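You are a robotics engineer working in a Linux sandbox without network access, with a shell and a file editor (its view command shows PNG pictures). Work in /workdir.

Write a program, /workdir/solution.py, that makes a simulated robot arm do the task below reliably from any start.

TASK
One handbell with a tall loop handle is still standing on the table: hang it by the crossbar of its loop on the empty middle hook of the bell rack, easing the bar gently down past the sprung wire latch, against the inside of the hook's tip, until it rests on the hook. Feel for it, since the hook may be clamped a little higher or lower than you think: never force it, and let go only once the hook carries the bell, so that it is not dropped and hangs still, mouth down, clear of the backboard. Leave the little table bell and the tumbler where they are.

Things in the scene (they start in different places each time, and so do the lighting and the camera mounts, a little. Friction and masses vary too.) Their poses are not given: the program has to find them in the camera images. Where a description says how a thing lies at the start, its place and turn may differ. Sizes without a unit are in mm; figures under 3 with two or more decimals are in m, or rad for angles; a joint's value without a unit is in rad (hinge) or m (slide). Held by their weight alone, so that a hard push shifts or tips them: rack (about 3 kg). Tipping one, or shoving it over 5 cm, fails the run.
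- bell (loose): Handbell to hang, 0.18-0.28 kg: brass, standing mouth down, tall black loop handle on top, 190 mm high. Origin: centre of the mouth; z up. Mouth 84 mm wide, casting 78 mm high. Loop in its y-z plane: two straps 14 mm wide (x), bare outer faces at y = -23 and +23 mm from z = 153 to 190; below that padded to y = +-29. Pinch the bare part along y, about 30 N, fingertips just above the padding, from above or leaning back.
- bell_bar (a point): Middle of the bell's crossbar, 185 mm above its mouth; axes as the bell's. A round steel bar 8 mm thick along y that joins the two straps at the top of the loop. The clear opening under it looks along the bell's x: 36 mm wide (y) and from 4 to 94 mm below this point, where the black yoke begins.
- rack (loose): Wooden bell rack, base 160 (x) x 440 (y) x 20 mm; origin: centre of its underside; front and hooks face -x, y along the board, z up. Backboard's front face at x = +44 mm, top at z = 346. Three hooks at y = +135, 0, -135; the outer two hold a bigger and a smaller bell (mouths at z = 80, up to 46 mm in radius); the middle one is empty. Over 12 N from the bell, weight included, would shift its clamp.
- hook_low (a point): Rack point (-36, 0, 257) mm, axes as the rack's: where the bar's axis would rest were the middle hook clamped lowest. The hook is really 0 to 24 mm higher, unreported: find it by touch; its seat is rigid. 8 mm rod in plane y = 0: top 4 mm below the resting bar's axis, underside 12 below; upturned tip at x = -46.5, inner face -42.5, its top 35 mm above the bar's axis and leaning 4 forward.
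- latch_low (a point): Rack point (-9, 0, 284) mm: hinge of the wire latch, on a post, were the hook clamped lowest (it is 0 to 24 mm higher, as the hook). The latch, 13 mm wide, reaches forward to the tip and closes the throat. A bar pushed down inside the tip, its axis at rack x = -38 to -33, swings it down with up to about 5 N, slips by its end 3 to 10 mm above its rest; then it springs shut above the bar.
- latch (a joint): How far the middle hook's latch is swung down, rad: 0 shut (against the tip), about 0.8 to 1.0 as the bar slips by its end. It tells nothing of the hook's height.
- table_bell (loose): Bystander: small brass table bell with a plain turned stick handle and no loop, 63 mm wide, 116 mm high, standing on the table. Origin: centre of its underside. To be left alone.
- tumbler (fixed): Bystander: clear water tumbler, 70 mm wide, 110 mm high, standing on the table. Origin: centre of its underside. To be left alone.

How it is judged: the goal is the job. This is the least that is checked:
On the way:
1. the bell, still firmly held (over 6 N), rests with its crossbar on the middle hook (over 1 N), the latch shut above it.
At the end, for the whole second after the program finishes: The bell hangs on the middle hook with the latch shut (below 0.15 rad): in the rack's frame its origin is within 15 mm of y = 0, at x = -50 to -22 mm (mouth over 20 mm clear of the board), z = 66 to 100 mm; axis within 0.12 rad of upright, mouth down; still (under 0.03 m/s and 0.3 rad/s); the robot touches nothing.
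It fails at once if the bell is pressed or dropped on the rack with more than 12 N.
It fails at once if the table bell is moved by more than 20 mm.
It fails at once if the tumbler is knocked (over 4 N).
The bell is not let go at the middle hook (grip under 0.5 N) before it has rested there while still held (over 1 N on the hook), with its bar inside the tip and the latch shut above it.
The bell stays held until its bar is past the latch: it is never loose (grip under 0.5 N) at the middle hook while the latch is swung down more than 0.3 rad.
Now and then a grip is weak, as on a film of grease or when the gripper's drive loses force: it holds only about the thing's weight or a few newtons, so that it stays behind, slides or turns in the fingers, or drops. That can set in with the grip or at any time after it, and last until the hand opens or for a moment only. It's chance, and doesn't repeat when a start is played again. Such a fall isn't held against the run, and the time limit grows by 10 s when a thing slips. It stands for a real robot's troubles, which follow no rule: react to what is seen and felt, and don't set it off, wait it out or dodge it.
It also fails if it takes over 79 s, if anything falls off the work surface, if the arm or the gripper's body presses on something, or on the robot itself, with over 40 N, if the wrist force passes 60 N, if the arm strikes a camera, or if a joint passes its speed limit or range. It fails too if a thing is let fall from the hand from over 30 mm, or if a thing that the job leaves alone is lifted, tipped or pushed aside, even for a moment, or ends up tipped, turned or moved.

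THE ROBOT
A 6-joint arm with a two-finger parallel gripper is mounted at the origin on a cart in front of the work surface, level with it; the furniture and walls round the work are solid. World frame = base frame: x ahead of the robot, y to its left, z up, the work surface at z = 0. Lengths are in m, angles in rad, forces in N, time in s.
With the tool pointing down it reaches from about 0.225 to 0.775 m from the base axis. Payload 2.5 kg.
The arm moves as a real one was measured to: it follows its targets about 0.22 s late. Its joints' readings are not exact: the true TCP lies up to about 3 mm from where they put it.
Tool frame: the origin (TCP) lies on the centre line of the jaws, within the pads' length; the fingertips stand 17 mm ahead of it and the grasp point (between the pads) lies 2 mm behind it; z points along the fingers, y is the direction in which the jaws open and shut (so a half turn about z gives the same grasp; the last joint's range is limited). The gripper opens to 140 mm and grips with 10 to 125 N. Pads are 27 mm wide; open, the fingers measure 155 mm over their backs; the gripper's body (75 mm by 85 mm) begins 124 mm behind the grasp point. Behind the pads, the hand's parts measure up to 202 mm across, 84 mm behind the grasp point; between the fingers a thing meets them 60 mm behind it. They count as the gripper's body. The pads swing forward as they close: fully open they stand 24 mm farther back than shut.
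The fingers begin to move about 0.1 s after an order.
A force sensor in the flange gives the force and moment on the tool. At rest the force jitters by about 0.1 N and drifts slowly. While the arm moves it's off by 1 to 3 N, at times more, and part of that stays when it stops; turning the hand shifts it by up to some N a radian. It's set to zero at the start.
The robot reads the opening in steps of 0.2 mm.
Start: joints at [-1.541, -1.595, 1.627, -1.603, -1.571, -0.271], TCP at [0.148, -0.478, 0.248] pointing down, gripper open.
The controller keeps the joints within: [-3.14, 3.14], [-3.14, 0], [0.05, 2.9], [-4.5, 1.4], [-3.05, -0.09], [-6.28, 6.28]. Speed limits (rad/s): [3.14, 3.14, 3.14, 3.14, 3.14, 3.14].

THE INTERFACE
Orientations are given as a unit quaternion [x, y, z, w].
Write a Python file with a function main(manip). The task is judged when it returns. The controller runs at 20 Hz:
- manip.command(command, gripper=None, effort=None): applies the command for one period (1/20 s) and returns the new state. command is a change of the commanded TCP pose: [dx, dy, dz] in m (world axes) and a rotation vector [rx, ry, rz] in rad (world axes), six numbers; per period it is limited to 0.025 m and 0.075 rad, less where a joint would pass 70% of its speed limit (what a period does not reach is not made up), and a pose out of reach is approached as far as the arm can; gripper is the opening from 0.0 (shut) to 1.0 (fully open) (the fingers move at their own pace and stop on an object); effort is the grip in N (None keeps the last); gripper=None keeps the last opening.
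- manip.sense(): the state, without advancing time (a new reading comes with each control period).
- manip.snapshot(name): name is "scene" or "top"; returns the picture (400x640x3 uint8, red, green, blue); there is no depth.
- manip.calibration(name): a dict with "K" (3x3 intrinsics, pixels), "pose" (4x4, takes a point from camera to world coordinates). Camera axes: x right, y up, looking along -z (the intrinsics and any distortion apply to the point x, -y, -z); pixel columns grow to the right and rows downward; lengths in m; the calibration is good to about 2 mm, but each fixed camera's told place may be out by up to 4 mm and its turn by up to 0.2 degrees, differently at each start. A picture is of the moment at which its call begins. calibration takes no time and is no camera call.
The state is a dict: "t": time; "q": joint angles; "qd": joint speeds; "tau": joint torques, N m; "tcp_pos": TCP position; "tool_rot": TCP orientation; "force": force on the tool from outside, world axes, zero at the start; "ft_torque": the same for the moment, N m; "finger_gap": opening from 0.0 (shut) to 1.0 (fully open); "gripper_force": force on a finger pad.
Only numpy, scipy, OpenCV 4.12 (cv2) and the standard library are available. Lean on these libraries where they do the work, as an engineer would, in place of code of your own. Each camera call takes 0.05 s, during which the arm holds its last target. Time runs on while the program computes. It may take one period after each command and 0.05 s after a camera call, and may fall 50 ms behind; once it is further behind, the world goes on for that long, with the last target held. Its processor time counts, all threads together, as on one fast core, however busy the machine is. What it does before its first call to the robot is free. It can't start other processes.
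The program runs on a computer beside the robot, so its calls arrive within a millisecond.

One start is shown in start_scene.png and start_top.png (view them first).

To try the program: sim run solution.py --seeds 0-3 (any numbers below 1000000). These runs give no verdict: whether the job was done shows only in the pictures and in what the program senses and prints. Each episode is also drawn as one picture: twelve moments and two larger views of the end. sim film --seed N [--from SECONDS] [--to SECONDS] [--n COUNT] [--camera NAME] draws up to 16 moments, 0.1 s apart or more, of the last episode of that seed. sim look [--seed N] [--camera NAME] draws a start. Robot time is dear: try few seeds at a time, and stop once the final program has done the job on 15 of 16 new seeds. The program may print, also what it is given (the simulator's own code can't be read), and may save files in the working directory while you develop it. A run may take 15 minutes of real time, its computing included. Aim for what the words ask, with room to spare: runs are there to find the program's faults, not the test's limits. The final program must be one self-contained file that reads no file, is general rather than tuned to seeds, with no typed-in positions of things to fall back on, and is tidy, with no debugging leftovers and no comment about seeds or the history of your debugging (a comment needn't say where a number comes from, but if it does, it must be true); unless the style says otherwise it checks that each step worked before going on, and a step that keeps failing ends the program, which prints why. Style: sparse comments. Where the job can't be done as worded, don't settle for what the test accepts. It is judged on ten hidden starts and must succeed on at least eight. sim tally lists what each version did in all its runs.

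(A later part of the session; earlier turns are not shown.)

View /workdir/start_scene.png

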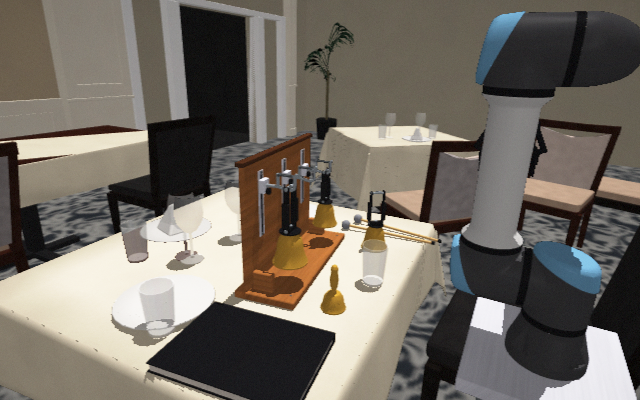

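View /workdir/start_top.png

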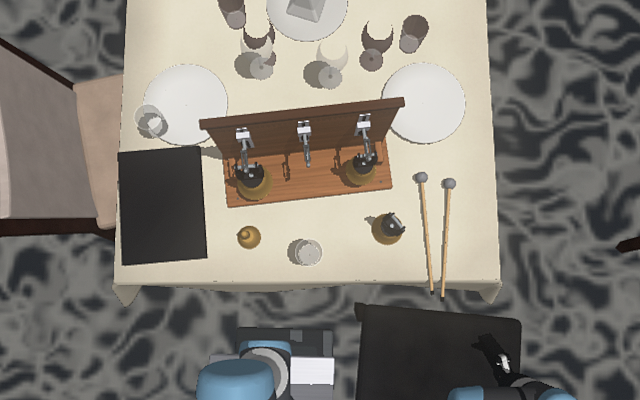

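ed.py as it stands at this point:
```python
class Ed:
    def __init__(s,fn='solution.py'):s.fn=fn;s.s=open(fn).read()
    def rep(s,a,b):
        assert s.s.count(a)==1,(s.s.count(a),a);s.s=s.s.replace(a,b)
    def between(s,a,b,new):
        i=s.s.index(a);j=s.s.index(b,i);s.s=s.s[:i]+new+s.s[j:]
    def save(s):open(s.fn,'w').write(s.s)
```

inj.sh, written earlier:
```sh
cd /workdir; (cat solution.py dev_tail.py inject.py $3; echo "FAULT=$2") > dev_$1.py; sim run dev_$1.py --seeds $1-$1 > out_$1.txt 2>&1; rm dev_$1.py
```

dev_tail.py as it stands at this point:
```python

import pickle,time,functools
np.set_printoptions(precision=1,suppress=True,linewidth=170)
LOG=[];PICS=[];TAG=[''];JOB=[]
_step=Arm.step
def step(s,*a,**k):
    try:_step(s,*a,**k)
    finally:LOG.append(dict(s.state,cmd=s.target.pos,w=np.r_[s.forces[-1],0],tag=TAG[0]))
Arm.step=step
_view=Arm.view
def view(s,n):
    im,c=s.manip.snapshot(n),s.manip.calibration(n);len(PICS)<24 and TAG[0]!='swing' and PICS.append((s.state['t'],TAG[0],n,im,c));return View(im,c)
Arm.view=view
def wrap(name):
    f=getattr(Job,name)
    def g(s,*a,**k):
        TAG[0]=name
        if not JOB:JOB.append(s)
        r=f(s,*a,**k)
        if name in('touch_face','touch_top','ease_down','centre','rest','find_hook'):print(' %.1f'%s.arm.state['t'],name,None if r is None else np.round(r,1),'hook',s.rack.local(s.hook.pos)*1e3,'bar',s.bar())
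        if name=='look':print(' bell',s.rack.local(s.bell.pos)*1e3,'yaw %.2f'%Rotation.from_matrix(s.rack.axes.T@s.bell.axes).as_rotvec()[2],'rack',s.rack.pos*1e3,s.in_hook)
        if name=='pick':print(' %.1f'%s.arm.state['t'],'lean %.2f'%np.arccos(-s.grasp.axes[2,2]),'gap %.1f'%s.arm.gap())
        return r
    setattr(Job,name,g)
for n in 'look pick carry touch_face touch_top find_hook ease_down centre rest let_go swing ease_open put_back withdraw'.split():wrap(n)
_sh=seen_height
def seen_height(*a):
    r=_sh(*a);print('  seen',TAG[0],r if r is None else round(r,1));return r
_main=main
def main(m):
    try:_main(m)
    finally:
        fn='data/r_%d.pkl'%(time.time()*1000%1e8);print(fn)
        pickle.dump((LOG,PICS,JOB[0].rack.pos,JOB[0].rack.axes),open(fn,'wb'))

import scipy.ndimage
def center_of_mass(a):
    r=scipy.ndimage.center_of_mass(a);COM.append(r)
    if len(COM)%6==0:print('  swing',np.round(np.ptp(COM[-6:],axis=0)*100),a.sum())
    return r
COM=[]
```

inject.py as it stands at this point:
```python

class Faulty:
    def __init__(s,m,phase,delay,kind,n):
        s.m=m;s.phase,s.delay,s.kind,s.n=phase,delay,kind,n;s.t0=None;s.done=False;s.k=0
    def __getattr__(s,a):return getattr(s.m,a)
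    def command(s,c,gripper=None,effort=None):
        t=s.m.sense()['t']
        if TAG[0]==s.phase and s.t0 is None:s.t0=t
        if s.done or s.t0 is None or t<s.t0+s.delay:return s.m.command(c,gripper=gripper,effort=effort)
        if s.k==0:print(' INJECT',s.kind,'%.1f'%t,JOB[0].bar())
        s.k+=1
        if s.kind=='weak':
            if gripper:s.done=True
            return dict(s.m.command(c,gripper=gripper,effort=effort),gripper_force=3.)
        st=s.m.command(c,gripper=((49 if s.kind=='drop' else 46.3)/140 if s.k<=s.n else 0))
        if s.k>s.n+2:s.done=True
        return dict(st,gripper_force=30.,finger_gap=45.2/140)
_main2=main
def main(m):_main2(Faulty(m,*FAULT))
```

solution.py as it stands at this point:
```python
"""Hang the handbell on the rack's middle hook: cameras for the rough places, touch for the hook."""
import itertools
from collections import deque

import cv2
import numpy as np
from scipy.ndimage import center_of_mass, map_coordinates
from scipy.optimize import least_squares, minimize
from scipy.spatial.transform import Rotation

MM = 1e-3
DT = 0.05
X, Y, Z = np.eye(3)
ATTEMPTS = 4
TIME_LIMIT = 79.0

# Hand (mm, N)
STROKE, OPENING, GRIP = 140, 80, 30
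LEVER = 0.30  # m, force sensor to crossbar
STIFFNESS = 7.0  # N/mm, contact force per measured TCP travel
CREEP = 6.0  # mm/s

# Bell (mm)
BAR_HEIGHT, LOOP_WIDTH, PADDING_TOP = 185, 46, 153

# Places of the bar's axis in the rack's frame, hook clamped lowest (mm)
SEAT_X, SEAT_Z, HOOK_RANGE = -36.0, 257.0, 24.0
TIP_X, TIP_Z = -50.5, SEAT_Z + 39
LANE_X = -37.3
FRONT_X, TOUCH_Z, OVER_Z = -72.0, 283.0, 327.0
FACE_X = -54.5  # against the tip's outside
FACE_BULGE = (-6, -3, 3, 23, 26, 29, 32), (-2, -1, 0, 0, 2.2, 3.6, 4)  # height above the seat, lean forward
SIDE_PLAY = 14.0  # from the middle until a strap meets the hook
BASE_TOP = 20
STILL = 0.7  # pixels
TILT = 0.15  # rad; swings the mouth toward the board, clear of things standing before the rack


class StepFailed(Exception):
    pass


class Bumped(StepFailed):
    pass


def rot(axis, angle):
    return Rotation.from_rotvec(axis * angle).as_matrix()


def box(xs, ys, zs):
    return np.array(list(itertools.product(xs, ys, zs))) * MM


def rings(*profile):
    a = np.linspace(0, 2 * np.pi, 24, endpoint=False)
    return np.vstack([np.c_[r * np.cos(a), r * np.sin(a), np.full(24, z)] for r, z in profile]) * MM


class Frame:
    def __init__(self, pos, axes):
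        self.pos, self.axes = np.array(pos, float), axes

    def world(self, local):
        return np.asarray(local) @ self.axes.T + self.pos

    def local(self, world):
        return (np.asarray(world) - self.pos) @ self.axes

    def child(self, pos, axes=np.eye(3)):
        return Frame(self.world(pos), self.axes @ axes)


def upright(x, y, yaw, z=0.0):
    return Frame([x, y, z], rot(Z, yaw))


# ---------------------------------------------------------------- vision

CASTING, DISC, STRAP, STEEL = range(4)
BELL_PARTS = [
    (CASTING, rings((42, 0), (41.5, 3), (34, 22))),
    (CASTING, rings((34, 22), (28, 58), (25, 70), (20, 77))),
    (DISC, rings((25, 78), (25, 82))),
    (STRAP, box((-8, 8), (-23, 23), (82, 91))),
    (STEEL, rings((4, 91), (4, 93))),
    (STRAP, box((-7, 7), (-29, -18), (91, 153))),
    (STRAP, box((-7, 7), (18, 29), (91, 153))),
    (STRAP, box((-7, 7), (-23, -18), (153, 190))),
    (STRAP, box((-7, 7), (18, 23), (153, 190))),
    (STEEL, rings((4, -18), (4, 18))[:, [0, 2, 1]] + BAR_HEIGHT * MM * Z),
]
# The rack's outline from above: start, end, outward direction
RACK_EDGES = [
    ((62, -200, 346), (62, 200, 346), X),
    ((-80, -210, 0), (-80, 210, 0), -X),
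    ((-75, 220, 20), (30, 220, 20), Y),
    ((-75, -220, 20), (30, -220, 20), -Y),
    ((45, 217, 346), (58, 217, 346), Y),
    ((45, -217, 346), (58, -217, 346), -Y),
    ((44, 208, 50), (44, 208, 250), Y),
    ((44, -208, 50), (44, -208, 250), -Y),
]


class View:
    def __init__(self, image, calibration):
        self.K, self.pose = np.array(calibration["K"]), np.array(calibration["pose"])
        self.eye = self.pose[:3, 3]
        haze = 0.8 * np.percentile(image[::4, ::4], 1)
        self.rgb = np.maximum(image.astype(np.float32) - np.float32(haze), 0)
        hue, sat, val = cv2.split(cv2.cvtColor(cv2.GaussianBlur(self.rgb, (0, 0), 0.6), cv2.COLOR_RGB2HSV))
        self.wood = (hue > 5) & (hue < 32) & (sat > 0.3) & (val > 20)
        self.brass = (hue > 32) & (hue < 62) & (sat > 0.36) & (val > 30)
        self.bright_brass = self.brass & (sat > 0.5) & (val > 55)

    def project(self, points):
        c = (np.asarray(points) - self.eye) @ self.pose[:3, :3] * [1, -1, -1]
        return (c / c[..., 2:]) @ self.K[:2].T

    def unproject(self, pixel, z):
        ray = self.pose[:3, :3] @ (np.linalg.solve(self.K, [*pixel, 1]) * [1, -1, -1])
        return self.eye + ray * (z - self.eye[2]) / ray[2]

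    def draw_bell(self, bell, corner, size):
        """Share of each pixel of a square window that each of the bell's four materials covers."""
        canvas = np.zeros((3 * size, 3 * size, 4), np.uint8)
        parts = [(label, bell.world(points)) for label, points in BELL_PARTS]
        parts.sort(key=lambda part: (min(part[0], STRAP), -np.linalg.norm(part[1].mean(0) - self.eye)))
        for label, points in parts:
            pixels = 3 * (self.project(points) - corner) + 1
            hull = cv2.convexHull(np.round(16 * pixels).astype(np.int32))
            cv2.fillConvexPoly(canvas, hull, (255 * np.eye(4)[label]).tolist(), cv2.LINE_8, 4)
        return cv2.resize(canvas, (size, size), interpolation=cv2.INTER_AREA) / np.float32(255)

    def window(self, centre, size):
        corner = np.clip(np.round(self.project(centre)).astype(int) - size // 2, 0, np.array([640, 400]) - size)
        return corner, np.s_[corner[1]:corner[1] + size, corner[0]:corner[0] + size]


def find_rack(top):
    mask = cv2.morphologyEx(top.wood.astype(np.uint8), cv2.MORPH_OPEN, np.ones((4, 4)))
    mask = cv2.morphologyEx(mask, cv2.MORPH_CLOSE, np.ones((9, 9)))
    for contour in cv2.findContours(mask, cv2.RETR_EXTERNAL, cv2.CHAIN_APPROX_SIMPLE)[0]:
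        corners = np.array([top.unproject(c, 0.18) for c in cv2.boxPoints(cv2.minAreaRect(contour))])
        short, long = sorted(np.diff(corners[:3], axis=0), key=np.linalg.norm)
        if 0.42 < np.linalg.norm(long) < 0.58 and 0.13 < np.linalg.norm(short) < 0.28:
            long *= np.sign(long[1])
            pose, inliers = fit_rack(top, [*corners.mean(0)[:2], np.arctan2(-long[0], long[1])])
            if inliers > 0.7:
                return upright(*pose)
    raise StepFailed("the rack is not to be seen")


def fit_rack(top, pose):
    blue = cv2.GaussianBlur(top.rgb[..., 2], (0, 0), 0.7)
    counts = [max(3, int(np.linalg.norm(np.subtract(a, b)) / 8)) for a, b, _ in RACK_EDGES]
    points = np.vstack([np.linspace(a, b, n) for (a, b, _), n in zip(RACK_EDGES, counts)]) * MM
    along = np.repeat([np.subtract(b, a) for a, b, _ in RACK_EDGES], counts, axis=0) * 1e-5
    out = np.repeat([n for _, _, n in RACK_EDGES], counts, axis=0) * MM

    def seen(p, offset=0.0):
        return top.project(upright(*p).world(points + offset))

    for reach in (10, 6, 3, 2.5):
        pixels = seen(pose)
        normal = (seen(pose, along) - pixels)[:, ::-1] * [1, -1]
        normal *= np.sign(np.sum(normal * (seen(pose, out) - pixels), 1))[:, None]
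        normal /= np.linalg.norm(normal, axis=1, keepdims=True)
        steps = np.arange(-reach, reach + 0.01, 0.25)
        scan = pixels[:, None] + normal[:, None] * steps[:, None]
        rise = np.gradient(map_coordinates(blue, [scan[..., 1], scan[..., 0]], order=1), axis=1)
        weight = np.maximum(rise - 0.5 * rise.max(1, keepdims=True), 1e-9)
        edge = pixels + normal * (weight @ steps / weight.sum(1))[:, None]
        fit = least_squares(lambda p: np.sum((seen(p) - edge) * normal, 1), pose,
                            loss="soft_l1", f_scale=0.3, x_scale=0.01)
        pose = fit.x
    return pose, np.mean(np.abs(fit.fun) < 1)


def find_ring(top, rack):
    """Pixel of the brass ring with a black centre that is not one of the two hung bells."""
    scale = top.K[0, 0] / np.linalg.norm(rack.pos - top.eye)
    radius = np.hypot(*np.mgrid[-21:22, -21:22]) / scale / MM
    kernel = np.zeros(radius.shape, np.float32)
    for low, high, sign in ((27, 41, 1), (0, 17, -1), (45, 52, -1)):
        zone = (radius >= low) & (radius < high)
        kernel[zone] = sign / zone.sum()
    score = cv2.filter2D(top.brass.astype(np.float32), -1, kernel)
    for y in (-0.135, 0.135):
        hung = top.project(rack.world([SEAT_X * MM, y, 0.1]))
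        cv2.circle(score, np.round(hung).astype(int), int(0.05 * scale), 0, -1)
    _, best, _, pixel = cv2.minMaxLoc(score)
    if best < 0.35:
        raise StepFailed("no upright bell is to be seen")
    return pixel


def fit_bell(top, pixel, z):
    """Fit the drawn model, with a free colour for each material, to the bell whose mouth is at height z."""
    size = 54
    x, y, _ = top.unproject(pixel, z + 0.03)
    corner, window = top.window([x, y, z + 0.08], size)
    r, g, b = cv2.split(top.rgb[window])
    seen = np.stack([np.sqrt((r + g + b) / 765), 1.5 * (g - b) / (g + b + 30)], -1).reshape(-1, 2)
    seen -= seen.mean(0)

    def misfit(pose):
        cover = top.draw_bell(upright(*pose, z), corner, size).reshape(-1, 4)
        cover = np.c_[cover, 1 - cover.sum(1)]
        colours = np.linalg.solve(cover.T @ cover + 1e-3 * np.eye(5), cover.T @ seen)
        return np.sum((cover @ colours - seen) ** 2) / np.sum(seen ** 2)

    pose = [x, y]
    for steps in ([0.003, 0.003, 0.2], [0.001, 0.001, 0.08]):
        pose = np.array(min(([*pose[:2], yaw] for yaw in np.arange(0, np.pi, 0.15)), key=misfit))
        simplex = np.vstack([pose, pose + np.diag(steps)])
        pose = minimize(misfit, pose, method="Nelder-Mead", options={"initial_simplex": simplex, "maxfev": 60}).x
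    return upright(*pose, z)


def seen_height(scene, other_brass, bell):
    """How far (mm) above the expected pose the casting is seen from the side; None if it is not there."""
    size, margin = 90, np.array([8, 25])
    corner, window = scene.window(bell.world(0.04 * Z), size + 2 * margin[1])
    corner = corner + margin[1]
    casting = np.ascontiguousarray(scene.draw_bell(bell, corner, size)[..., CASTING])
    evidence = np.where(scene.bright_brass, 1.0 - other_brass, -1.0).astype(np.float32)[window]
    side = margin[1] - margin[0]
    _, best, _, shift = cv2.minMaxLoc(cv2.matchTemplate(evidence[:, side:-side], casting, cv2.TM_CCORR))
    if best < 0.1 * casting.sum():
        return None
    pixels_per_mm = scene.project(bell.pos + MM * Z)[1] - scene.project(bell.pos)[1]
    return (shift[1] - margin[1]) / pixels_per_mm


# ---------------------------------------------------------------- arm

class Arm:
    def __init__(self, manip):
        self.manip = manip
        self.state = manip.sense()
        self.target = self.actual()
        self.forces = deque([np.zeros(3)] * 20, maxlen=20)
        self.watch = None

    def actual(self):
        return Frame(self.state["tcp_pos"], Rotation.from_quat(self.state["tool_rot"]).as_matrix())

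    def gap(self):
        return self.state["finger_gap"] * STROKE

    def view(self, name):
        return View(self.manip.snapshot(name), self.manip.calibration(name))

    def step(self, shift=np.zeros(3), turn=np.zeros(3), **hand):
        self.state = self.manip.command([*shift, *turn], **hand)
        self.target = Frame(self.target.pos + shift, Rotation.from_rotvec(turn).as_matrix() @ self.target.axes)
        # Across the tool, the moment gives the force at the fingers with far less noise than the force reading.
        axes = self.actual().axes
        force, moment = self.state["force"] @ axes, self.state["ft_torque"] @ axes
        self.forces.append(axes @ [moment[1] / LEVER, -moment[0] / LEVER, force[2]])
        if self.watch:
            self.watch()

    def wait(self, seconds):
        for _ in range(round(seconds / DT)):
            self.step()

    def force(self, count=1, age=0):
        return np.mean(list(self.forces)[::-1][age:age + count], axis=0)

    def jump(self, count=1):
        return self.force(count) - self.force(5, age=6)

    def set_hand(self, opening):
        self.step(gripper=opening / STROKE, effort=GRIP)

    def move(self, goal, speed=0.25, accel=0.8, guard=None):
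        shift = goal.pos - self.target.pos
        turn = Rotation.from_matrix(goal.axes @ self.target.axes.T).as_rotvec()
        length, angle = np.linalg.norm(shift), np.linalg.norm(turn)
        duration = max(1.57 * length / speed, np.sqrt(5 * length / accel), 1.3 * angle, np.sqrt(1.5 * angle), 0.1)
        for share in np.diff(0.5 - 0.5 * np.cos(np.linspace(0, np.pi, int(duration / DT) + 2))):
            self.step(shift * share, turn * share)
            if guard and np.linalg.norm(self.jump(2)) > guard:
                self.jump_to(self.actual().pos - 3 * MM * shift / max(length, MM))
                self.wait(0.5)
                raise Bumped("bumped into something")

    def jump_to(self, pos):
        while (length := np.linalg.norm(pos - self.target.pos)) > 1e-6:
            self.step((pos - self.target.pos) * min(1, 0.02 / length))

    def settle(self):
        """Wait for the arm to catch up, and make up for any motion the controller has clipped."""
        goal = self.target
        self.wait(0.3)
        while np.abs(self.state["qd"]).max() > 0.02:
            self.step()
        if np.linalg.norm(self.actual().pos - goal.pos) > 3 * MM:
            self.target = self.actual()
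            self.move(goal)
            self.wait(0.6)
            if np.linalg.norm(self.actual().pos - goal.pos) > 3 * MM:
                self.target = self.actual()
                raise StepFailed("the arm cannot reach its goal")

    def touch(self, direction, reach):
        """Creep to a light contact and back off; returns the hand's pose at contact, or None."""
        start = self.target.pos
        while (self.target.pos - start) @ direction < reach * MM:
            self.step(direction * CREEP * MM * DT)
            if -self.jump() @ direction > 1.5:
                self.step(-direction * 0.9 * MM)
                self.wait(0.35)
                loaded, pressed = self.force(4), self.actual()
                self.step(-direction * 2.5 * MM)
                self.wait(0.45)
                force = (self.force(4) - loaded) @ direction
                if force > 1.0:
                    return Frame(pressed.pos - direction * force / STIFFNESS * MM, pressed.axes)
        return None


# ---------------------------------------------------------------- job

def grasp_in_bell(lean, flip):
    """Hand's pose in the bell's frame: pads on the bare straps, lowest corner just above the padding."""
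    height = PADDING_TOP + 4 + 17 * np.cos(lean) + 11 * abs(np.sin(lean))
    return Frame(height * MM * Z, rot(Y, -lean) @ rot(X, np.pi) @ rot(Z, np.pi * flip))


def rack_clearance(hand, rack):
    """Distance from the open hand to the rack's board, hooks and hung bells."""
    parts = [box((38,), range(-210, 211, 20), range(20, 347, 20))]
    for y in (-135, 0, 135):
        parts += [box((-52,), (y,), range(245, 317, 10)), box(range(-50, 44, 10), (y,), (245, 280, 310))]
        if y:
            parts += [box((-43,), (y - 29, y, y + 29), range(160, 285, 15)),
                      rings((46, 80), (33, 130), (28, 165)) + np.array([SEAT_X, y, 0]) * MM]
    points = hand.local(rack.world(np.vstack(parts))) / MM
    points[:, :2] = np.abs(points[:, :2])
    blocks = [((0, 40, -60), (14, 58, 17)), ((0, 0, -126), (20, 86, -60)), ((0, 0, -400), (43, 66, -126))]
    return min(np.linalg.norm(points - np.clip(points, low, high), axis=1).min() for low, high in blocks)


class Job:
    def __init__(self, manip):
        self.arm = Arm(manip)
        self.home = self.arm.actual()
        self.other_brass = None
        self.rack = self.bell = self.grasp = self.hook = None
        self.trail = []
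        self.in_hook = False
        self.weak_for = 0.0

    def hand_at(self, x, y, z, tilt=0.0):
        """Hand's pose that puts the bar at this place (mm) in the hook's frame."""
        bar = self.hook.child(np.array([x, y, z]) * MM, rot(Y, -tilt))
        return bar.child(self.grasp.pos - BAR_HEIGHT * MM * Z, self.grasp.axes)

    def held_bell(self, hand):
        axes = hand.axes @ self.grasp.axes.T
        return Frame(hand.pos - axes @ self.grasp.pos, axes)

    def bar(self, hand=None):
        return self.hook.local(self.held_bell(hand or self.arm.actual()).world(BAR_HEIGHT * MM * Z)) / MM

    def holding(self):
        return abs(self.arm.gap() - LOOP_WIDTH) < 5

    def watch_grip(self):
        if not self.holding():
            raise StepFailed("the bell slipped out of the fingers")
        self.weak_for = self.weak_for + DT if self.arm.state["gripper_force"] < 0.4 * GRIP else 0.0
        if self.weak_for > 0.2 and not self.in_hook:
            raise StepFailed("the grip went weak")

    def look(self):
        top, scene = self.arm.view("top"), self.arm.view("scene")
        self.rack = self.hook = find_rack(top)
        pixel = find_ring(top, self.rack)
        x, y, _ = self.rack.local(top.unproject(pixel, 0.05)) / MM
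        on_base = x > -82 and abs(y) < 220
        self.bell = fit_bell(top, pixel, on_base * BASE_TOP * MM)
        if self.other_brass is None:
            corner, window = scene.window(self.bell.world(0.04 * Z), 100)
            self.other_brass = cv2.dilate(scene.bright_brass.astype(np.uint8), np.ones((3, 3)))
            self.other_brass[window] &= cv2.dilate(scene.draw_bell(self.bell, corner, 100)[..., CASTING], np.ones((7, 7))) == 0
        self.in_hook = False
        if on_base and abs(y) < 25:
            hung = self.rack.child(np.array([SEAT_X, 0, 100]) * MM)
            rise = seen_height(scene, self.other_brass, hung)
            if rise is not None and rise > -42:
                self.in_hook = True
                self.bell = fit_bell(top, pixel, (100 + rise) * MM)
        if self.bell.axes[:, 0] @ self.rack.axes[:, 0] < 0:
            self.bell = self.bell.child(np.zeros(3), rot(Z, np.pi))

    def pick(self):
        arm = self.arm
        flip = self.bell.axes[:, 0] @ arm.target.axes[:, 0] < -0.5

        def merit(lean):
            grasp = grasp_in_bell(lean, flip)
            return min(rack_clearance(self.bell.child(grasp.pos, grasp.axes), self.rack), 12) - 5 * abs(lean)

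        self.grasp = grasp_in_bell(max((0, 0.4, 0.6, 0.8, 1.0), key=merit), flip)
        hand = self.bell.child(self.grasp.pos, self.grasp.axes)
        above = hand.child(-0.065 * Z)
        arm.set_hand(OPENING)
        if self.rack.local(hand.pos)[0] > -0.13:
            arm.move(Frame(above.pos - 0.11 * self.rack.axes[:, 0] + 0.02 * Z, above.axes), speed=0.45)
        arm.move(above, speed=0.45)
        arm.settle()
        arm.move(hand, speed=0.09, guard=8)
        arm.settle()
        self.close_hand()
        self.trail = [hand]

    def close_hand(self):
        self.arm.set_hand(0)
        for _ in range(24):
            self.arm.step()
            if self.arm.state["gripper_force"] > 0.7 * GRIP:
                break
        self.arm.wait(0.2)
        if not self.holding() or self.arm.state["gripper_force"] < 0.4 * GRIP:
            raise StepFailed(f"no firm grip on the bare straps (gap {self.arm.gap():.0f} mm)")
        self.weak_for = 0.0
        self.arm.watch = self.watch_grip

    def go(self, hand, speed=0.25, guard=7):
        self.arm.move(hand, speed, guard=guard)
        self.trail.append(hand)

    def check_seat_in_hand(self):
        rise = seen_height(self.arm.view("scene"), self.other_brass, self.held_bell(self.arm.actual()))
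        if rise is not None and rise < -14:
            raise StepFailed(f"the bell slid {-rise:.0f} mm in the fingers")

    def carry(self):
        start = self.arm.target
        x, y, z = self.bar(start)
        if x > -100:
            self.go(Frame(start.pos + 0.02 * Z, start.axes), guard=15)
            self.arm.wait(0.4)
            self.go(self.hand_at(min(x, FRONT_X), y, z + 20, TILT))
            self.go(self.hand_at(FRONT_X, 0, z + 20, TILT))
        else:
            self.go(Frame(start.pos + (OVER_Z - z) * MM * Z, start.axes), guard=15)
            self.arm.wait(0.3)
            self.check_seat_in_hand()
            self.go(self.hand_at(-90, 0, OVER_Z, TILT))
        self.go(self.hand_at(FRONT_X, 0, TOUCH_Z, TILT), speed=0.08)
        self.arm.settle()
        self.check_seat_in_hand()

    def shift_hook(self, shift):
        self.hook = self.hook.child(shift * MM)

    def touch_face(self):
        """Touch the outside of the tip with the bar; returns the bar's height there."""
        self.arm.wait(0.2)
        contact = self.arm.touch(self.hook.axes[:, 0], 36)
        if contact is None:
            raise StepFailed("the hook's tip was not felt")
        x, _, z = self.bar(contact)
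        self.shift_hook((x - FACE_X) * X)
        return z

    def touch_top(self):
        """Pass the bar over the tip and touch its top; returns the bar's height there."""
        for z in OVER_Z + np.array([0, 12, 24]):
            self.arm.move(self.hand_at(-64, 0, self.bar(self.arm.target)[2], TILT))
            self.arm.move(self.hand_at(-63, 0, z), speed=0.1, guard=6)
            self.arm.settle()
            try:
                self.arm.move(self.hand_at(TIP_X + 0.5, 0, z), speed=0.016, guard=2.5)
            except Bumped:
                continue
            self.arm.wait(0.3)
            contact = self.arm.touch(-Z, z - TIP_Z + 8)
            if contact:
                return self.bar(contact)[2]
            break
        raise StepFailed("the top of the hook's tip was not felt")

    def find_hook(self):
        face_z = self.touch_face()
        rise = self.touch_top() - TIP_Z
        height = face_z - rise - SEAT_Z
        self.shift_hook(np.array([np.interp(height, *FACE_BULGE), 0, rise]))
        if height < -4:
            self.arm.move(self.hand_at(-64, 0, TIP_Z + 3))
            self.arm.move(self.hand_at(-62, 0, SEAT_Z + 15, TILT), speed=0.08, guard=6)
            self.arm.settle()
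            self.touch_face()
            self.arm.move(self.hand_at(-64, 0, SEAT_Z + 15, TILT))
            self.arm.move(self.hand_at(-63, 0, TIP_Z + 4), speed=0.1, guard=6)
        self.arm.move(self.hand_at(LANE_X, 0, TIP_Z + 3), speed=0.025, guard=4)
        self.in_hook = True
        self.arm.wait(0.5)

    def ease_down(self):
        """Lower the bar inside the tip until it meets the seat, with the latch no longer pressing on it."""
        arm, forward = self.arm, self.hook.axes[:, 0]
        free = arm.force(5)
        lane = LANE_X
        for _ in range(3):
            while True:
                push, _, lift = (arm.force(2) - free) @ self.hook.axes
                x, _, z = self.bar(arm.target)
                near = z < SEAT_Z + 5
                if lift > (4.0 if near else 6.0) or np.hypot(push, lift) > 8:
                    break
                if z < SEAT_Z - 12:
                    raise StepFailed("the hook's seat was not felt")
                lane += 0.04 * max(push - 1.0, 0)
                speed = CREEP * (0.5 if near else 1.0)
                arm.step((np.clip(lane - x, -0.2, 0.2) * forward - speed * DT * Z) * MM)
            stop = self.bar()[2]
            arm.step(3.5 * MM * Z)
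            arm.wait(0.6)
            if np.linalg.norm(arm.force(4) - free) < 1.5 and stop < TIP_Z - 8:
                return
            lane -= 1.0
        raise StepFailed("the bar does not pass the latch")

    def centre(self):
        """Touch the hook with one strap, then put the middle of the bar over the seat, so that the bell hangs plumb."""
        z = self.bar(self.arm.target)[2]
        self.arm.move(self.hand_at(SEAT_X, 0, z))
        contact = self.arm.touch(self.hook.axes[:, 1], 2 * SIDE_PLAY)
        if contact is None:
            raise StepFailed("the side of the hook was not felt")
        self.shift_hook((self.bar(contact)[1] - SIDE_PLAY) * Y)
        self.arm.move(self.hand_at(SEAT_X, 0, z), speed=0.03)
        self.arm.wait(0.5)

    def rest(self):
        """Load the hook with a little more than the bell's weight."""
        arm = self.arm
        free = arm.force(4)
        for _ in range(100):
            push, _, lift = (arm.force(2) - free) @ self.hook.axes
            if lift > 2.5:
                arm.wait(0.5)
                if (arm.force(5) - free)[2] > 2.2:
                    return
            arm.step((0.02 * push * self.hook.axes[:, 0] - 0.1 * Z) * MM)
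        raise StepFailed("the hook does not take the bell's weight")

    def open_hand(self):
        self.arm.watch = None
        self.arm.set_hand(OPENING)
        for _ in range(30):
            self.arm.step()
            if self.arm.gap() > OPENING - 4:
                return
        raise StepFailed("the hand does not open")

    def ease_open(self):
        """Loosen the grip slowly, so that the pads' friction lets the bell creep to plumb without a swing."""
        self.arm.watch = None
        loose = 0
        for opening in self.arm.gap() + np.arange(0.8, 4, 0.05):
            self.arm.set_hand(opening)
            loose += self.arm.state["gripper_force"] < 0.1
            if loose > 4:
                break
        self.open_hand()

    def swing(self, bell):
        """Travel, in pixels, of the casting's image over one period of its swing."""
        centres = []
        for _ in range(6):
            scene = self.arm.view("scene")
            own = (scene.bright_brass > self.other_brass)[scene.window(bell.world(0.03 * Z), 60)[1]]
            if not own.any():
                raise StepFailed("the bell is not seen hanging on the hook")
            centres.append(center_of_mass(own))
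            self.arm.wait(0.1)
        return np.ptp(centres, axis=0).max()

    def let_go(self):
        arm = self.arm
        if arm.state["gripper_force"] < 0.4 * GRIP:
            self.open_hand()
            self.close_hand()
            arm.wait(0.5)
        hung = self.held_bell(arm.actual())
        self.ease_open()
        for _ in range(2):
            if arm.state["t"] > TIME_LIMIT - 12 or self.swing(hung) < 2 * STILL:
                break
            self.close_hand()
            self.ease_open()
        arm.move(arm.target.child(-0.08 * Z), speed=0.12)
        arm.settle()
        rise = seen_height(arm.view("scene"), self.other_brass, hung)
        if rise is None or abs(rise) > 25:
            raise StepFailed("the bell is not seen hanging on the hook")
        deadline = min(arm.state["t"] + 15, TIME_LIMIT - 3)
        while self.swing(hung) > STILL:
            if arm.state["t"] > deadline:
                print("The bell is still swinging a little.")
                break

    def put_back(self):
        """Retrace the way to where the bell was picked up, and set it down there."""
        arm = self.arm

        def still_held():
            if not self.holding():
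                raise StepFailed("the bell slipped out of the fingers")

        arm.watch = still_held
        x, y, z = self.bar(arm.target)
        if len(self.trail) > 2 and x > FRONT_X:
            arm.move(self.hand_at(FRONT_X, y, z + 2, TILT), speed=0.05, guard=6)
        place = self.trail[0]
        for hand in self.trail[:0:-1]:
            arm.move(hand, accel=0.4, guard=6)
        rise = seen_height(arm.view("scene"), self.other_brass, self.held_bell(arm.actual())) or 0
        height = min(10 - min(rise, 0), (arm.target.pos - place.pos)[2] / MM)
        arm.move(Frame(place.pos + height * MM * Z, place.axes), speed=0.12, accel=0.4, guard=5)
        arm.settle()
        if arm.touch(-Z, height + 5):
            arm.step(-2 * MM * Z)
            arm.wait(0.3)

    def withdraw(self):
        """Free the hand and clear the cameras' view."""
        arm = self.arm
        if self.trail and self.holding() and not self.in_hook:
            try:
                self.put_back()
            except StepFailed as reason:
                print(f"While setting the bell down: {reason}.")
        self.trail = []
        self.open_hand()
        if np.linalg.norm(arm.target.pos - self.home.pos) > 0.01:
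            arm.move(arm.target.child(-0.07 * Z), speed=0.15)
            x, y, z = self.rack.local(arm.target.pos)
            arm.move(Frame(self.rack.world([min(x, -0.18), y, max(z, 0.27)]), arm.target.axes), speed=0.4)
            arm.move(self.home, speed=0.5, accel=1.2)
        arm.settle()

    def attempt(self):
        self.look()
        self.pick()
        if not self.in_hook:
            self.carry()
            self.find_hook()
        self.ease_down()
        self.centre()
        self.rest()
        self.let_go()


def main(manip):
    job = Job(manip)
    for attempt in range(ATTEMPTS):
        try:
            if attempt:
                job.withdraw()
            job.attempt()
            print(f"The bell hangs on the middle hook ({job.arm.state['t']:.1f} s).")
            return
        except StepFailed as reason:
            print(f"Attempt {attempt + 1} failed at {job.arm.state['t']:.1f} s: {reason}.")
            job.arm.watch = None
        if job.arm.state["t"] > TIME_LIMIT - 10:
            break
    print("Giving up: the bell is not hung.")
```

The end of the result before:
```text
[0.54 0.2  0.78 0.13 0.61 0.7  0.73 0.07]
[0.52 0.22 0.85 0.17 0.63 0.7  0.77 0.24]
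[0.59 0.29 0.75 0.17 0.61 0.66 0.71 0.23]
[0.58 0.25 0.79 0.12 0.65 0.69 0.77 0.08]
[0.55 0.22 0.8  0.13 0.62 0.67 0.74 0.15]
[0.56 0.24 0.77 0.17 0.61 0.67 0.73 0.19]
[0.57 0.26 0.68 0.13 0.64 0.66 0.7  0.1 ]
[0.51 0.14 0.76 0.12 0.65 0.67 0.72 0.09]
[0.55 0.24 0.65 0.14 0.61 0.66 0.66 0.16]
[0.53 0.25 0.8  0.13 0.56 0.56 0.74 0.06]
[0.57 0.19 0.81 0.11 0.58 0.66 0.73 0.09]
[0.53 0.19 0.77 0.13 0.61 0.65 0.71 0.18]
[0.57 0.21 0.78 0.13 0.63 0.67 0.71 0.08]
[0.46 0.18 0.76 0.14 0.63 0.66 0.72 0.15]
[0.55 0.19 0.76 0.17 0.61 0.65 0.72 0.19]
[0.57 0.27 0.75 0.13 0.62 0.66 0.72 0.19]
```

```bash
cd /workdir; python3 - <<'E'
from ed import *
e=Ed()
e.rep("        self.bright_brass = self.brass & (sat > 0.5) & (val > 55)\n","        self.bright_brass = self.brass & (sat > 0.5) & (val > 55)\n        self.black = (sat < 0.33) & (val < 85)\n")
e.between("    kernel = np.zeros(radius.shape","    for y in (-0.135, 0.135):",'''
    def excess(mask, inside, outside):
        kernel = (inside / inside.sum() - outside / outside.sum()).astype(np.float32)
        return np.maximum(cv2.filter2D(mask.astype(np.float32), -1, kernel), 0)

    score = np.sqrt(excess(top.brass, abs(radius - 35) < 8, radius < 15)
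                    * excess(top.black, radius < 25, abs(radius - 42) < 8))
''')
e.rep("best < 0.35","best < 0.42")
e.rep("        self.arm.set_hand(0)\n","        self.arm.set_hand(LOOP_WIDTH - 12)  # wide enough not to pinch the hook, should the bell be lost\n")
e.between("    def look(self)","    def close_hand",'''    def look(self):
        top, scene = self.arm.view("top"), self.arm.view("scene")
        self.rack = self.hook = find_rack(top)
        self.in_hook = False
        if self.other_brass is not None:
            hung = self.rack.child(np.array([SEAT_X, 0, 100]) * MM)
            rise = seen_height(scene, self.other_brass, hung, least=0.25)
            if rise is not None and rise > -42:
                self.in_hook = True
                self.bell = hung.child((rise + 4) * MM * Z)
                return
        pixel = find_ring(top, self.rack)
        x, y, _ = self.rack.local(top.unproject(pixel, 0.05)) / MM
        on_base = x > -82 and abs(y) < 220
        self.bell = fit_bell(top, pixel, on_base * BASE_TOP * MM)
        if self.bell.axes[:, 0] @ self.rack.axes[:, 0] < 0:
            self.bell = self.bell.child(np.zeros(3), rot(Z, np.pi))
        if self.other_brass is None:
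            corner, window = scene.window(self.bell.world(0.04 * Z), 100)
            own = cv2.dilate(scene.draw_bell(self.bell, corner, 100)[..., CASTING], np.ones((7, 7))) > 0
            self.other_brass = cv2.dilate(scene.bright_brass.astype(np.uint8), np.ones((3, 3)))
            self.other_brass[window][own] = 0

    def pick(self):
        """Grip the loop, leaning back only as far as the rack makes necessary; returns the empty hand's force."""
        arm = self.arm
        flip = self.bell.axes[:, 0] @ arm.target.axes[:, 0] < -0.5

        def merit(lean):
            grasp = grasp_in_bell(lean, flip)
            return min(rack_clearance(self.bell.child(grasp.pos, grasp.axes), self.rack), 12) - 5 * lean

        self.grasp = grasp_in_bell(0 if self.in_hook else max((0, 0.4, 0.6, 0.8, 1.0), key=merit), flip)
        hand = self.bell.child(self.grasp.pos, self.grasp.axes)
        above = hand.child(-0.065 * Z)
        arm.set_hand(OPENING)
        if self.rack.local(hand.pos)[0] > -0.13:
            arm.move(Frame(above.pos - 0.11 * self.rack.axes[:, 0] + 0.02 * Z, above.axes), speed=0.45)
        arm.move(above, speed=0.45)
        arm.settle()
        arm.move(hand, speed=0.09, guard=8)
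        arm.settle()
        empty = arm.force(3)
        self.close_hand()
        self.trail = [hand]
        return empty

''')
e.rep("def seen_height(scene, other_brass, bell):","def seen_height(scene, other_brass, bell, least=0.1):")
e.rep("best < 0.1 * casting.sum()","best < least * casting.sum()")
e.between("    def ease_down","    def centre",'''    def ease_down(self, free, slow_below):
        """Lower the bar inside the tip until it meets the seat, then lift it a little: the latch must be off it."""
        arm, forward = self.arm, self.hook.axes[:, 0]
        lane = LANE_X
        for _ in range(4):
            while True:
                push, _, lift = (arm.force() - free) @ self.hook.axes
                x, _, z = self.bar(arm.target)
                if lift > 4 and (z < SEAT_Z + 5 or arm.jump()[2] > 2.2) or np.hypot(push, lift) > 7.5:
                    break
                if z < SEAT_Z - 12:
                    raise StepFailed("the hook's seat was not felt")
                lane += 0.04 * max(push - 1.0, 0)
                speed = CREEP * (0.5 if z < slow_below else 1.0)
                arm.step((np.clip(lane - x, -0.2, 0.2) * forward - speed * DT * Z) * MM)
            stop = self.bar()[2]
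            arm.step(3.5 * MM * Z)
            arm.wait(0.6)
            if np.linalg.norm(arm.force(4) - free) < 1.7 and stop < TIP_Z - 8:
                return
            lane -= 0.7 * (push < 0)
        raise StepFailed("the bar does not pass the latch")

''')
e.rep('''        self.pick()
        if not self.in_hook:
            self.carry()
            self.find_hook()
        self.ease_down()
''','''        empty = self.pick()
        if self.in_hook:
            # A slip has left the bar on the seat or on the latch: allow for the latch's height.
            self.shift_hook((self.bar()[2] - SEAT_Z - 28) * Z)
            self.arm.step(2 * MM * Z)
            self.arm.wait(0.6)
            self.ease_down(empty - BELL_WEIGHT * Z, slow_below=TIP_Z)
        else:
            self.carry()
            self.find_hook()
            self.ease_down(self.arm.force(5), slow_below=SEAT_Z + 5)
''')
e.rep("# Bell (mm)\nBAR_HEIGHT, LOOP_WIDTH, PADDING_TOP = 185, 46, 153\n","# Bell (mm, N)\nBAR_HEIGHT, LOOP_WIDTH, PADDING_TOP, BELL_WEIGHT = 185, 46, 153, 2.3\n")
e.rep("11 * abs(np.sin(lean))","11 * np.sin(lean)")
e.save()
e=Ed('dev_tail.py');e.rep("def seen_height(*a):\n    r=_sh(*a)","def seen_height(*a,**k):\n    r=_sh(*a,**k)");e.save()
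e=Ed('inject.py');e.rep("else 0))","else 34/140))");e.save()
E
cat > t8.py <<'E'
from solution import *
import solution,pickle,glob
def best(scene,ob,bell):
    lo,hi=-1,1
    for _ in range(8):
        m=(lo+hi)/2
        if seen_height(scene,ob,bell,m) is None:hi=m
        else:lo=m
    return round(lo,2),np.round(seen_height(scene,ob,bell,-9),1)
class M:
    def __init__(s,P):s.P=P
for fn in sorted(glob.glob('data/r_*')):
    try:log,pics,rp,ra=pickle.load(open(fn,'rb'))
    except Exception:continue
    j=Job.__new__(Job);j.other_brass=None;j.arm=M(0);j.arm.view=lambda n:View(*pics[n=='scene'][3:]);j.look()
    hung=j.rack.child(np.array([SEAT_X,0,100])*MM)
    print(fn,[(p[1][:4],*map(float,best(View(*p[3:]),j.other_brass,hung))) for p in [p for p in pics if p[2]=='scene' and p[1] in('look','let_go')][:4]])
    if '23839988' in fn:
        try:print(find_ring(View(*pics[3][3:]),j.rack),pics[3][1:3])
        except Exception as e:print(e,pics[3][1:3])
E
python3 t8.py
```

```text
data/r_23085155.pkl [('look', -0.82, 24.5), ('look', -0.82, 24.5), ('look', -0.82, 24.5), ('look', -0.82, 24.5)]
data/r_23168631.pkl [('look', -0.82, 24.5)]
data/r_23238534.pkl [('look', -0.85, -77.2), ('let_', 0.95, -21.6)]
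data/r_23246822.pkl [('look', -0.47, 37.0), ('let_', 0.68, -0.0)]
data/r_23249097.pkl [('look', -0.7, 27.7), ('let_', 0.92, -18.5)]
data/r_23255341.pkl [('look', -0.63, 27.8), ('let_', 0.83, -24.7)]
data/r_23282265.pkl [('look', -0.52, -76.3), ('let_', 0.84, -9.2)]
data/r_23307796.pkl [('look', -0.7, 33.8), ('let_', 0.9, -0.0)]
data/r_23801035.pkl [('look', -0.7, 33.8)]
data/r_23839988.pkl [('look', -0.72, 33.5), ('look', -0.73, 33.5), ('look', -0.73, 33.5), ('look', -0.73, 33.5)]
no upright bell is to be seen ('look', 'top')
data/r_23874649.pkl [('look', -0.45, -76.3), ('look', 0.7, -3.1), ('look', 0.73, -3.1), ('look', 0.75, -3.1)]
data/r_23887242.pkl [('look', -0.6, -78.5), ('look', 0.79, -78.5)]
data/r_23899428.pkl [('look', -0.87, 39.7), ('look', 0.91, -24.5), ('look', 0.9, -24.5), ('look', 0.92, -24.5)]
```

```bash
cd /workdir; bash inj.sh 10 "('touch_top',3.3,'drop',8)" & bash inj.sh 12 "('ease_down',2.,'drop',8)" & bash inj.sh 13 "('touch_face',1.5,'weak',8)" & bash inj.sh 14 "('carry',0.5,'drop',8)" & wait; cat out_{10,12,13,14}.txt
```

```text
seed 10: ran (46.41 s, 0.11 s of it while the program computed)
  peaks (forces smoothed over 0.04 s; joint_speed as a share of its limit): {'wrist_N': 5.47, 'joint_speed': 0.37}
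  printed:
     bell [-162.2  140.4    0. ] yaw -0.45 rack [656.7 -63.3   0. ] False
     4.7 lean 0.00 gap 45.3
      seen carry 2.6
      seen carry -0.0
     12.7 touch_face 282.5 hook [ 0.3 -0.   0. ] bar [-56.2   0.1 282.7]
     INJECT drop 16.0 [-50.1   0.  325.8]
    Attempt 1 failed at 16.6 s: the bell slipped out of the fingers.
      seen look -3.1
     bell [-36.    0.  100.9] yaw 0.00 rack [656.7 -63.3   0. ] True
     26.1 lean 0.00 gap 44.9
     28.3 ease_down None hook [0.  0.  1.2] bar [-37.4   0.  287.4]
     33.0 centre None hook [-0.  -1.   1.2] bar [-36.1   0.1 287.4]
     35.0 rest None hook [-0.  -1.   1.2] bar [-36.   0. 285.]
      swing [109. 145.] 559
      swing [32. 45.] 554
      seen swing -6.1
      swing [13.  6.] 555
    The bell hangs on the middle hook (45.1 s).
    data/r_24050742.pkl
seed 10 drawn, picture: /workdir/pics/film_34_10.png
1 run
seed 12: ran (43.38 s, 0.12 s of it while the program computed)
  peaks (forces smoothed over 0.04 s; joint_speed as a share of its limit): {'wrist_N': 5.46, 'joint_speed': 0.27}
  printed:
     bell [-205.3 -149.4    0. ] yaw -1.10 rack [648.2 -35.5   0. ] False
     4.2 lean 0.00 gap 45.1
      seen carry -0.0
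      seen carry 3.0
     12.2 touch_face 282.4 hook [-2.2 -0.   0. ] bar [-56.2   0.  282.7]
     21.1 touch_top 298.4 hook [-2.2 -0.   0. ] bar [-50.1   0.  300.1]
     22.5 find_hook None hook [-2.2 -0.   2.4] bar [-37.4   0.  298.8]
     INJECT drop 24.5 [-37.4   0.  288.2]
     29.2 ease_down None hook [-2.2 -0.   2.4] bar [-37.1   0.  265.6]
     34.0 centre None hook [-2.2 -1.1  2.4] bar [-36.1   0.1 265.7]
     36.1 rest None hook [-2.2 -1.1  2.4] bar [-35.7  -0.  262.9]
      swing [ 47. 102.] 677
      seen swing -3.0
      swing [32. 66.] 676
    The bell hangs on the middle hook (42.1 s).
    data/r_24048707.pkl
seed 12 drawn, picture: /workdir/pics/film_33_12.png
1 run
seed 13: ran (65.13 s, 0.23 s of it while the program computed)
  peaks (forces smoothed over 0.04 s; joint_speed as a share of its limit): {'wrist_N': 7.48, 'joint_speed': 0.22}
  printed:
     bell [-177.  -200.4    0. ] yaw 0.17 rack [676.5 -62.6   0. ] False
     4.5 lean 0.00 gap 45.1
      seen carry -0.0
      seen carry -0.0
     INJECT weak 10.0 [-65.6   0.  282.8]
    Attempt 1 failed at 10.2 s: the grip went weak.
      seen put_back -0.0
      seen look None
     bell [-177.2 -200.1    0. ] yaw 0.15 rack [676.5 -62.6   0. ] False
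     26.6 lean 0.00 gap 45.3
      seen carry -0.0
      seen carry -0.0
     34.8 touch_face 282.7 hook [-0.6  0.   0. ] bar [-56.2   0.  282.8]
     41.0 touch_top 314.3 hook [-0.6  0.   0. ] bar [-50.   0. 316.]
     42.3 find_hook None hook [-0.6  0.  18.3] bar [-37.4   0.  298.8]
     51.1 ease_down None hook [-0.6  0.  18.3] bar [-37.3   0.  259.4]
     56.1 centre None hook [-0.6  1.1 18.3] bar [-36.1   0.1 259.4]
     58.2 rest None hook [-0.6  1.1 18.3] bar [-36.   -0.  256.7]
      swing [ 6. 13.] 668
      seen swing -0.0
      swing [2. 6.] 664
    The bell hangs on the middle hook (63.8 s).
    data/r_24068175.pkl
seed 13 drawn, picture: /workdir/pics/film_35_13.png
1 run
seed 14: ran (52.19 s, 0.24 s of it while the program computed)
  peaks (forces smoothed over 0.04 s; joint_speed as a share of its limit): {'wrist_N': 5.97, 'joint_speed': 0.42}
  printed:
     bell [-249.6  163.5    0. ] yaw 0.09 rack [672.6 -91.8   0. ] False
     4.8 lean 0.00 gap 45.3
     INJECT drop 5.3 [-249.4  163.5  217.8]
    Attempt 1 failed at 5.9 s: the bell slipped out of the fingers.
      seen look None
     bell [-248.8  150.6    0. ] yaw 0.10 rack [672.6 -91.8   0. ] False
     14.4 lean 0.00 gap 45.3
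      seen carry 2.5
      seen carry -0.0
     22.8 touch_face 282.5 hook [0.5 0.  0. ] bar [-56.1   0.  282.7]
     28.8 touch_top 315.3 hook [0.5 0.  0. ] bar [-50.1   0.  317.1]
     30.1 find_hook None hook [ 0.5  0.  19.3] bar [-37.4   0.  298.7]
     38.8 ease_down None hook [ 0.5  0.  19.3] bar [-37.4   0.  259.4]
     43.1 centre None hook [ 0.5 -3.8 19.3] bar [-36.1   0.1 259.5]
     45.2 rest None hook [ 0.5 -3.8 19.3] bar [-36.    0.  256.7]
      swing [23. 59.] 668
      seen swing -0.0
      swing [11. 24.] 668
    The bell hangs on the middle hook (50.9 s).
    data/r_24054947.pkl
seed 14 drawn, picture: /workdir/pics/film_36_14.png
1 run
```

```bash
cd /workdir; python3 - <<'E'
from ed import *
e=Ed()
e.between("    def withdraw","    def attempt",'''    def withdraw(self):
        """Free the hand; unless the bell was set down in its old place, clear the cameras' view as well."""
        arm = self.arm
        bell, self.bell = self.bell, None
        if self.trail and self.holding() and not self.in_hook:
            try:
                self.put_back()
                self.bell, self.hook = bell, self.rack
            except StepFailed as reason:
                print(f"While setting the bell down: {reason}.")
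        self.trail = []
        self.open_hand()
        if np.linalg.norm(arm.target.pos - self.home.pos) > 0.01:
            arm.move(arm.target.child(-0.065 * Z), speed=0.15)
            if self.bell is None:
                x, y, z = self.rack.local(arm.target.pos)
                arm.move(Frame(self.rack.world([min(x, -0.18), y, max(z, 0.27)]), arm.target.axes), speed=0.4)
                arm.move(self.home, speed=0.5, accel=1.2)
        arm.settle()

''')
e.rep("        self.look()\n        empty","        if self.bell is None:\n            self.look()\n        empty")
e.rep('''        if self.weak_for > 0.2 and not self.in_hook:
''','''        # Over the hook, the hook itself is the nearest place to set the bell down.
        if self.weak_for > 0.2 and self.bar()[0] < TIP_X - 2:
''')
e.rep('''        if arm.touch(-Z, height + 5):
            arm.step(-2 * MM * Z)
            arm.wait(0.3)
''','''        if arm.touch(-Z, height + 8) is None:
            raise StepFailed("the ground was not felt")
        arm.step(-2 * MM * Z)
        arm.wait(0.3)
''')
e.save()
e=Ed('inject.py');e.rep("        st=s.m.command(c,gripper=(49","""        if s.kind=='grease':
            if gripper and gripper*140>45:s.done=True;return s.m.command(c,gripper=gripper,effort=effort)
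            st=s.m.command(c,gripper=s.n/140)
            if s.k==10:print(' real grip',st['gripper_force'])
            return dict(st,gripper_force=30.,finger_gap=(45.2 if st['gripper_force']>.05 or s.k<10 else 34)/140)
        st=s.m.command(c,gripper=(49""");e.save()
E
bash inj.sh 15 "('carry',0.,'grease',46.9)" & bash inj.sh 16 "('touch_face',0.5,'grease',47.15)" & bash inj.sh 17 "('touch_top',0.3,'weak',8)" & wait; cat out_{15,16,17}.txt
```

```text
seed 15: ran (44.68 s, 0.13 s of it while the program computed)
  peaks (forces smoothed over 0.04 s; joint_speed as a share of its limit): {'wrist_N': 5.97, 'joint_speed': 0.36}
  printed:
     bell [-153.8 -139.3    0. ] yaw 0.50 rack [ 638.7 -106.     0. ] False
     4.7 lean 0.00 gap 45.3
     INJECT grease 4.7 [-153.6 -139.4  185.2]
      seen carry -3.1
      seen carry -3.1
     12.8 touch_face 282.6 hook [1. 0. 0.] bar [-56.    0.  282.7]
     20.7 touch_top 304.2 hook [1. 0. 0.] bar [-50.1   0.  305.8]
     22.1 find_hook None hook [1.  0.  8.2] bar [-37.4   0.  298.8]
     30.7 ease_down None hook [1.  0.  8.2] bar [-37.4   0.  259.8]
     35.3 centre None hook [ 1.  -1.6  8.2] bar [-36.1   0.1 259.8]
     37.6 rest None hook [ 1.  -1.6  8.2] bar [-35.9   0.  256.8]
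      swing [28. 59.] 650
      seen swing -3.1
      swing [19. 51.] 652
    The bell hangs on the middle hook (43.4 s).
    data/r_24164963.pkl
seed 15 drawn, picture: /workdir/pics/film_37_15.png
1 run
seed 16: ran (45.23 s, 0.12 s of it while the program computed)
  peaks (forces smoothed over 0.04 s; joint_speed as a share of its limit): {'wrist_N': 6.12, 'joint_speed': 0.3}
  printed:
     bell [-157.   -94.5    0. ] yaw -1.13 rack [ 624.  -111.1    0. ] False
     4.2 lean 0.00 gap 45.3
      seen carry -6.1
      seen carry -6.1
     INJECT grease 8.8 [-71.5   0.  282.8]
     13.6 touch_face 282.6 hook [5.4 0.  0. ] bar [-55.9   0.  282.7]
     20.5 touch_top 310.5 hook [5.4 0.  0. ] bar [-50.1   0.  312.1]
     21.8 find_hook None hook [ 5.4  0.  14.5] bar [-37.4   0.  298.8]
     30.5 ease_down None hook [ 5.4  0.  14.5] bar [-37.3   0.  259.5]
     36.1 centre None hook [ 5.4  3.9 14.5] bar [-36.1   0.1 259.5]
     38.2 rest None hook [ 5.4  3.9 14.5] bar [-35.9  -0.  256.7]
      swing [23. 74.] 657
      seen swing -3.1
      swing [13. 42.] 661
    The bell hangs on the middle hook (43.9 s).
    data/r_24155391.pkl
seed 16 drawn, picture: /workdir/pics/film_38_16.png
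1 run
seed 17: ran (66.53 s, 0.12 s of it while the program computed)
  peaks (forces smoothed over 0.04 s; joint_speed as a share of its limit): {'wrist_N': 6.76, 'joint_speed': 0.35}
  printed:
     bell [-159.7  111.7    0. ] yaw 0.48 rack [643.6 -43.9   0. ] False
     4.9 lean 0.00 gap 45.3
      seen carry 2.5
      seen carry 2.9
     13.0 touch_face 282.6 hook [ 1.7 -0.   0. ] bar [-56.1   0.  282.7]
     INJECT weak 13.4 [-61.    0.  282.7]
    Attempt 1 failed at 13.6 s: the grip went weak.
      seen put_back 2.6
     25.6 lean 0.00 gap 45.1
      seen carry 2.5
      seen carry 2.9
     33.8 touch_face 282.6 hook [2. 0. 0.] bar [-56.1   0.  282.7]
     42.4 touch_top 300.1 hook [2. 0. 0.] bar [-50.1   0.  301.5]
     43.8 find_hook None hook [2.  0.  4.1] bar [-37.4   0.  298.7]
     52.4 ease_down None hook [2.  0.  4.1] bar [-37.4   0.  259.6]
     57.2 centre None hook [ 2.  -0.2  4.1] bar [-36.1   0.1 259.6]
     59.4 rest None hook [ 2.  -0.2  4.1] bar [-35.9  -0.  256.7]
      swing [ 6. 32.] 719
      seen swing 3.0
      swing [10.  6.] 717
    The bell hangs on the middle hook (65.2 s).
    data/r_24168055.pkl
seed 17 drawn, picture: /workdir/pics/film_39_17.png
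1 run
Traceback (most recent call last):
  File "<stdin>", line 38, in <module>
  File "/workdir/ed.py", line 4, in rep
    assert s.s.count(a)==1,(s.s.count(a),a);s.s=s.s.replace(a,b)
           ^^^^^^^^^^^^^^^
AssertionError: (0, '        st=s.m.command(c,gripper=(49')
```

```bash
cd /workdir; python3 - <<'E'
from ed import *
e=Ed('inject.py');e.rep("        st=s.m.command(c,gripper=((49","""        if s.kind=='grease':
            if gripper and gripper*140>45:s.done=True;return s.m.command(c,gripper=gripper,effort=effort)
            st=s.m.command(c,gripper=s.n/140)
            if s.k==10:print(' real grip',st['gripper_force'])
            return dict(st,gripper_force=30.,finger_gap=(45.2 if st['gripper_force']>.05 or s.k<10 else 34)/140)
        st=s.m.command(c,gripper=((49""");e.save()
E
bash inj.sh 15 "('carry',0.,'grease',47.0)" & bash inj.sh 16 "('touch_face',0.5,'grease',47.25)" & wait; cat out_{15,16}.txt
```

```text
seed 15: ran (44.52 s, 0.12 s of it while the program computed)
  peaks (forces smoothed over 0.04 s; joint_speed as a share of its limit): {'wrist_N': 5.51, 'joint_speed': 0.36}
  printed:
     bell [-153.8 -139.3    0. ] yaw 0.50 rack [ 638.7 -106.     0. ] False
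     4.7 lean 0.00 gap 45.3
     INJECT grease 4.7 [-153.6 -139.4  185.2]
     real grip 3.045283941901289
      seen carry -3.1
      seen carry -6.1
     12.7 touch_face 282.6 hook [ 1.2 -0.   0. ] bar [-56.4   0.  282.8]
     20.7 touch_top 303.8 hook [ 1.2 -0.   0. ] bar [-50.1   0.  305.5]
     22.1 find_hook None hook [ 1.2 -0.   7.8] bar [-37.4   0.  298.8]
     30.7 ease_down None hook [ 1.2 -0.   7.8] bar [-37.4   0.  259.8]
     35.3 centre None hook [ 1.2 -1.4  7.8] bar [-36.1   0.1 259.8]
     37.5 rest None hook [ 1.2 -1.4  7.8] bar [-35.9   0.  256.8]
      swing [13. 23.] 650
      seen swing -3.1
      swing [3. 6.] 652
    The bell hangs on the middle hook (43.2 s).
    data/r_24231254.pkl
seed 15 drawn, picture: /workdir/pics/film_41_15.png
1 run
seed 16: ran (47.92 s, 0.12 s of it while the program computed)
  peaks (forces smoothed over 0.04 s; joint_speed as a share of its limit): {'wrist_N': 3.72, 'joint_speed': 0.3}
  printed:
     bell [-157.   -94.5    0. ] yaw -1.13 rack [ 624.  -111.1    0. ] False
     4.2 lean 0.00 gap 45.3
      seen carry -6.1
      seen carry -6.1
     INJECT grease 8.8 [-71.5   0.  282.8]
     real grip 1.796678080907459
     13.6 touch_face 282.7 hook [5.8 0.  0. ] bar [-56.3   0.  282.8]
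     20.4 touch_top 310.9 hook [5.8 0.  0. ] bar [-50.1   0.  312.7]
     21.7 find_hook None hook [ 5.8  0.  14.9] bar [-37.4   0.  298.8]
     29.9 ease_down None hook [ 5.8  0.  14.9] bar [-37.2   0.  261. ]
     35.4 centre None hook [ 5.8  4.3 14.9] bar [-36.1   0.1 261. ]
     37.5 rest None hook [ 5.8  4.3 14.9] bar [-35.7   0.  258.4]
      swing [ 33. 258.] 670
      swing [19. 39.] 670
      seen swing -6.2
      swing [ 8. 22.] 665
    The bell hangs on the middle hook (46.6 s).
    data/r_24237219.pkl
seed 16 drawn, picture: /workdir/pics/film_40_16.png
1 run
```

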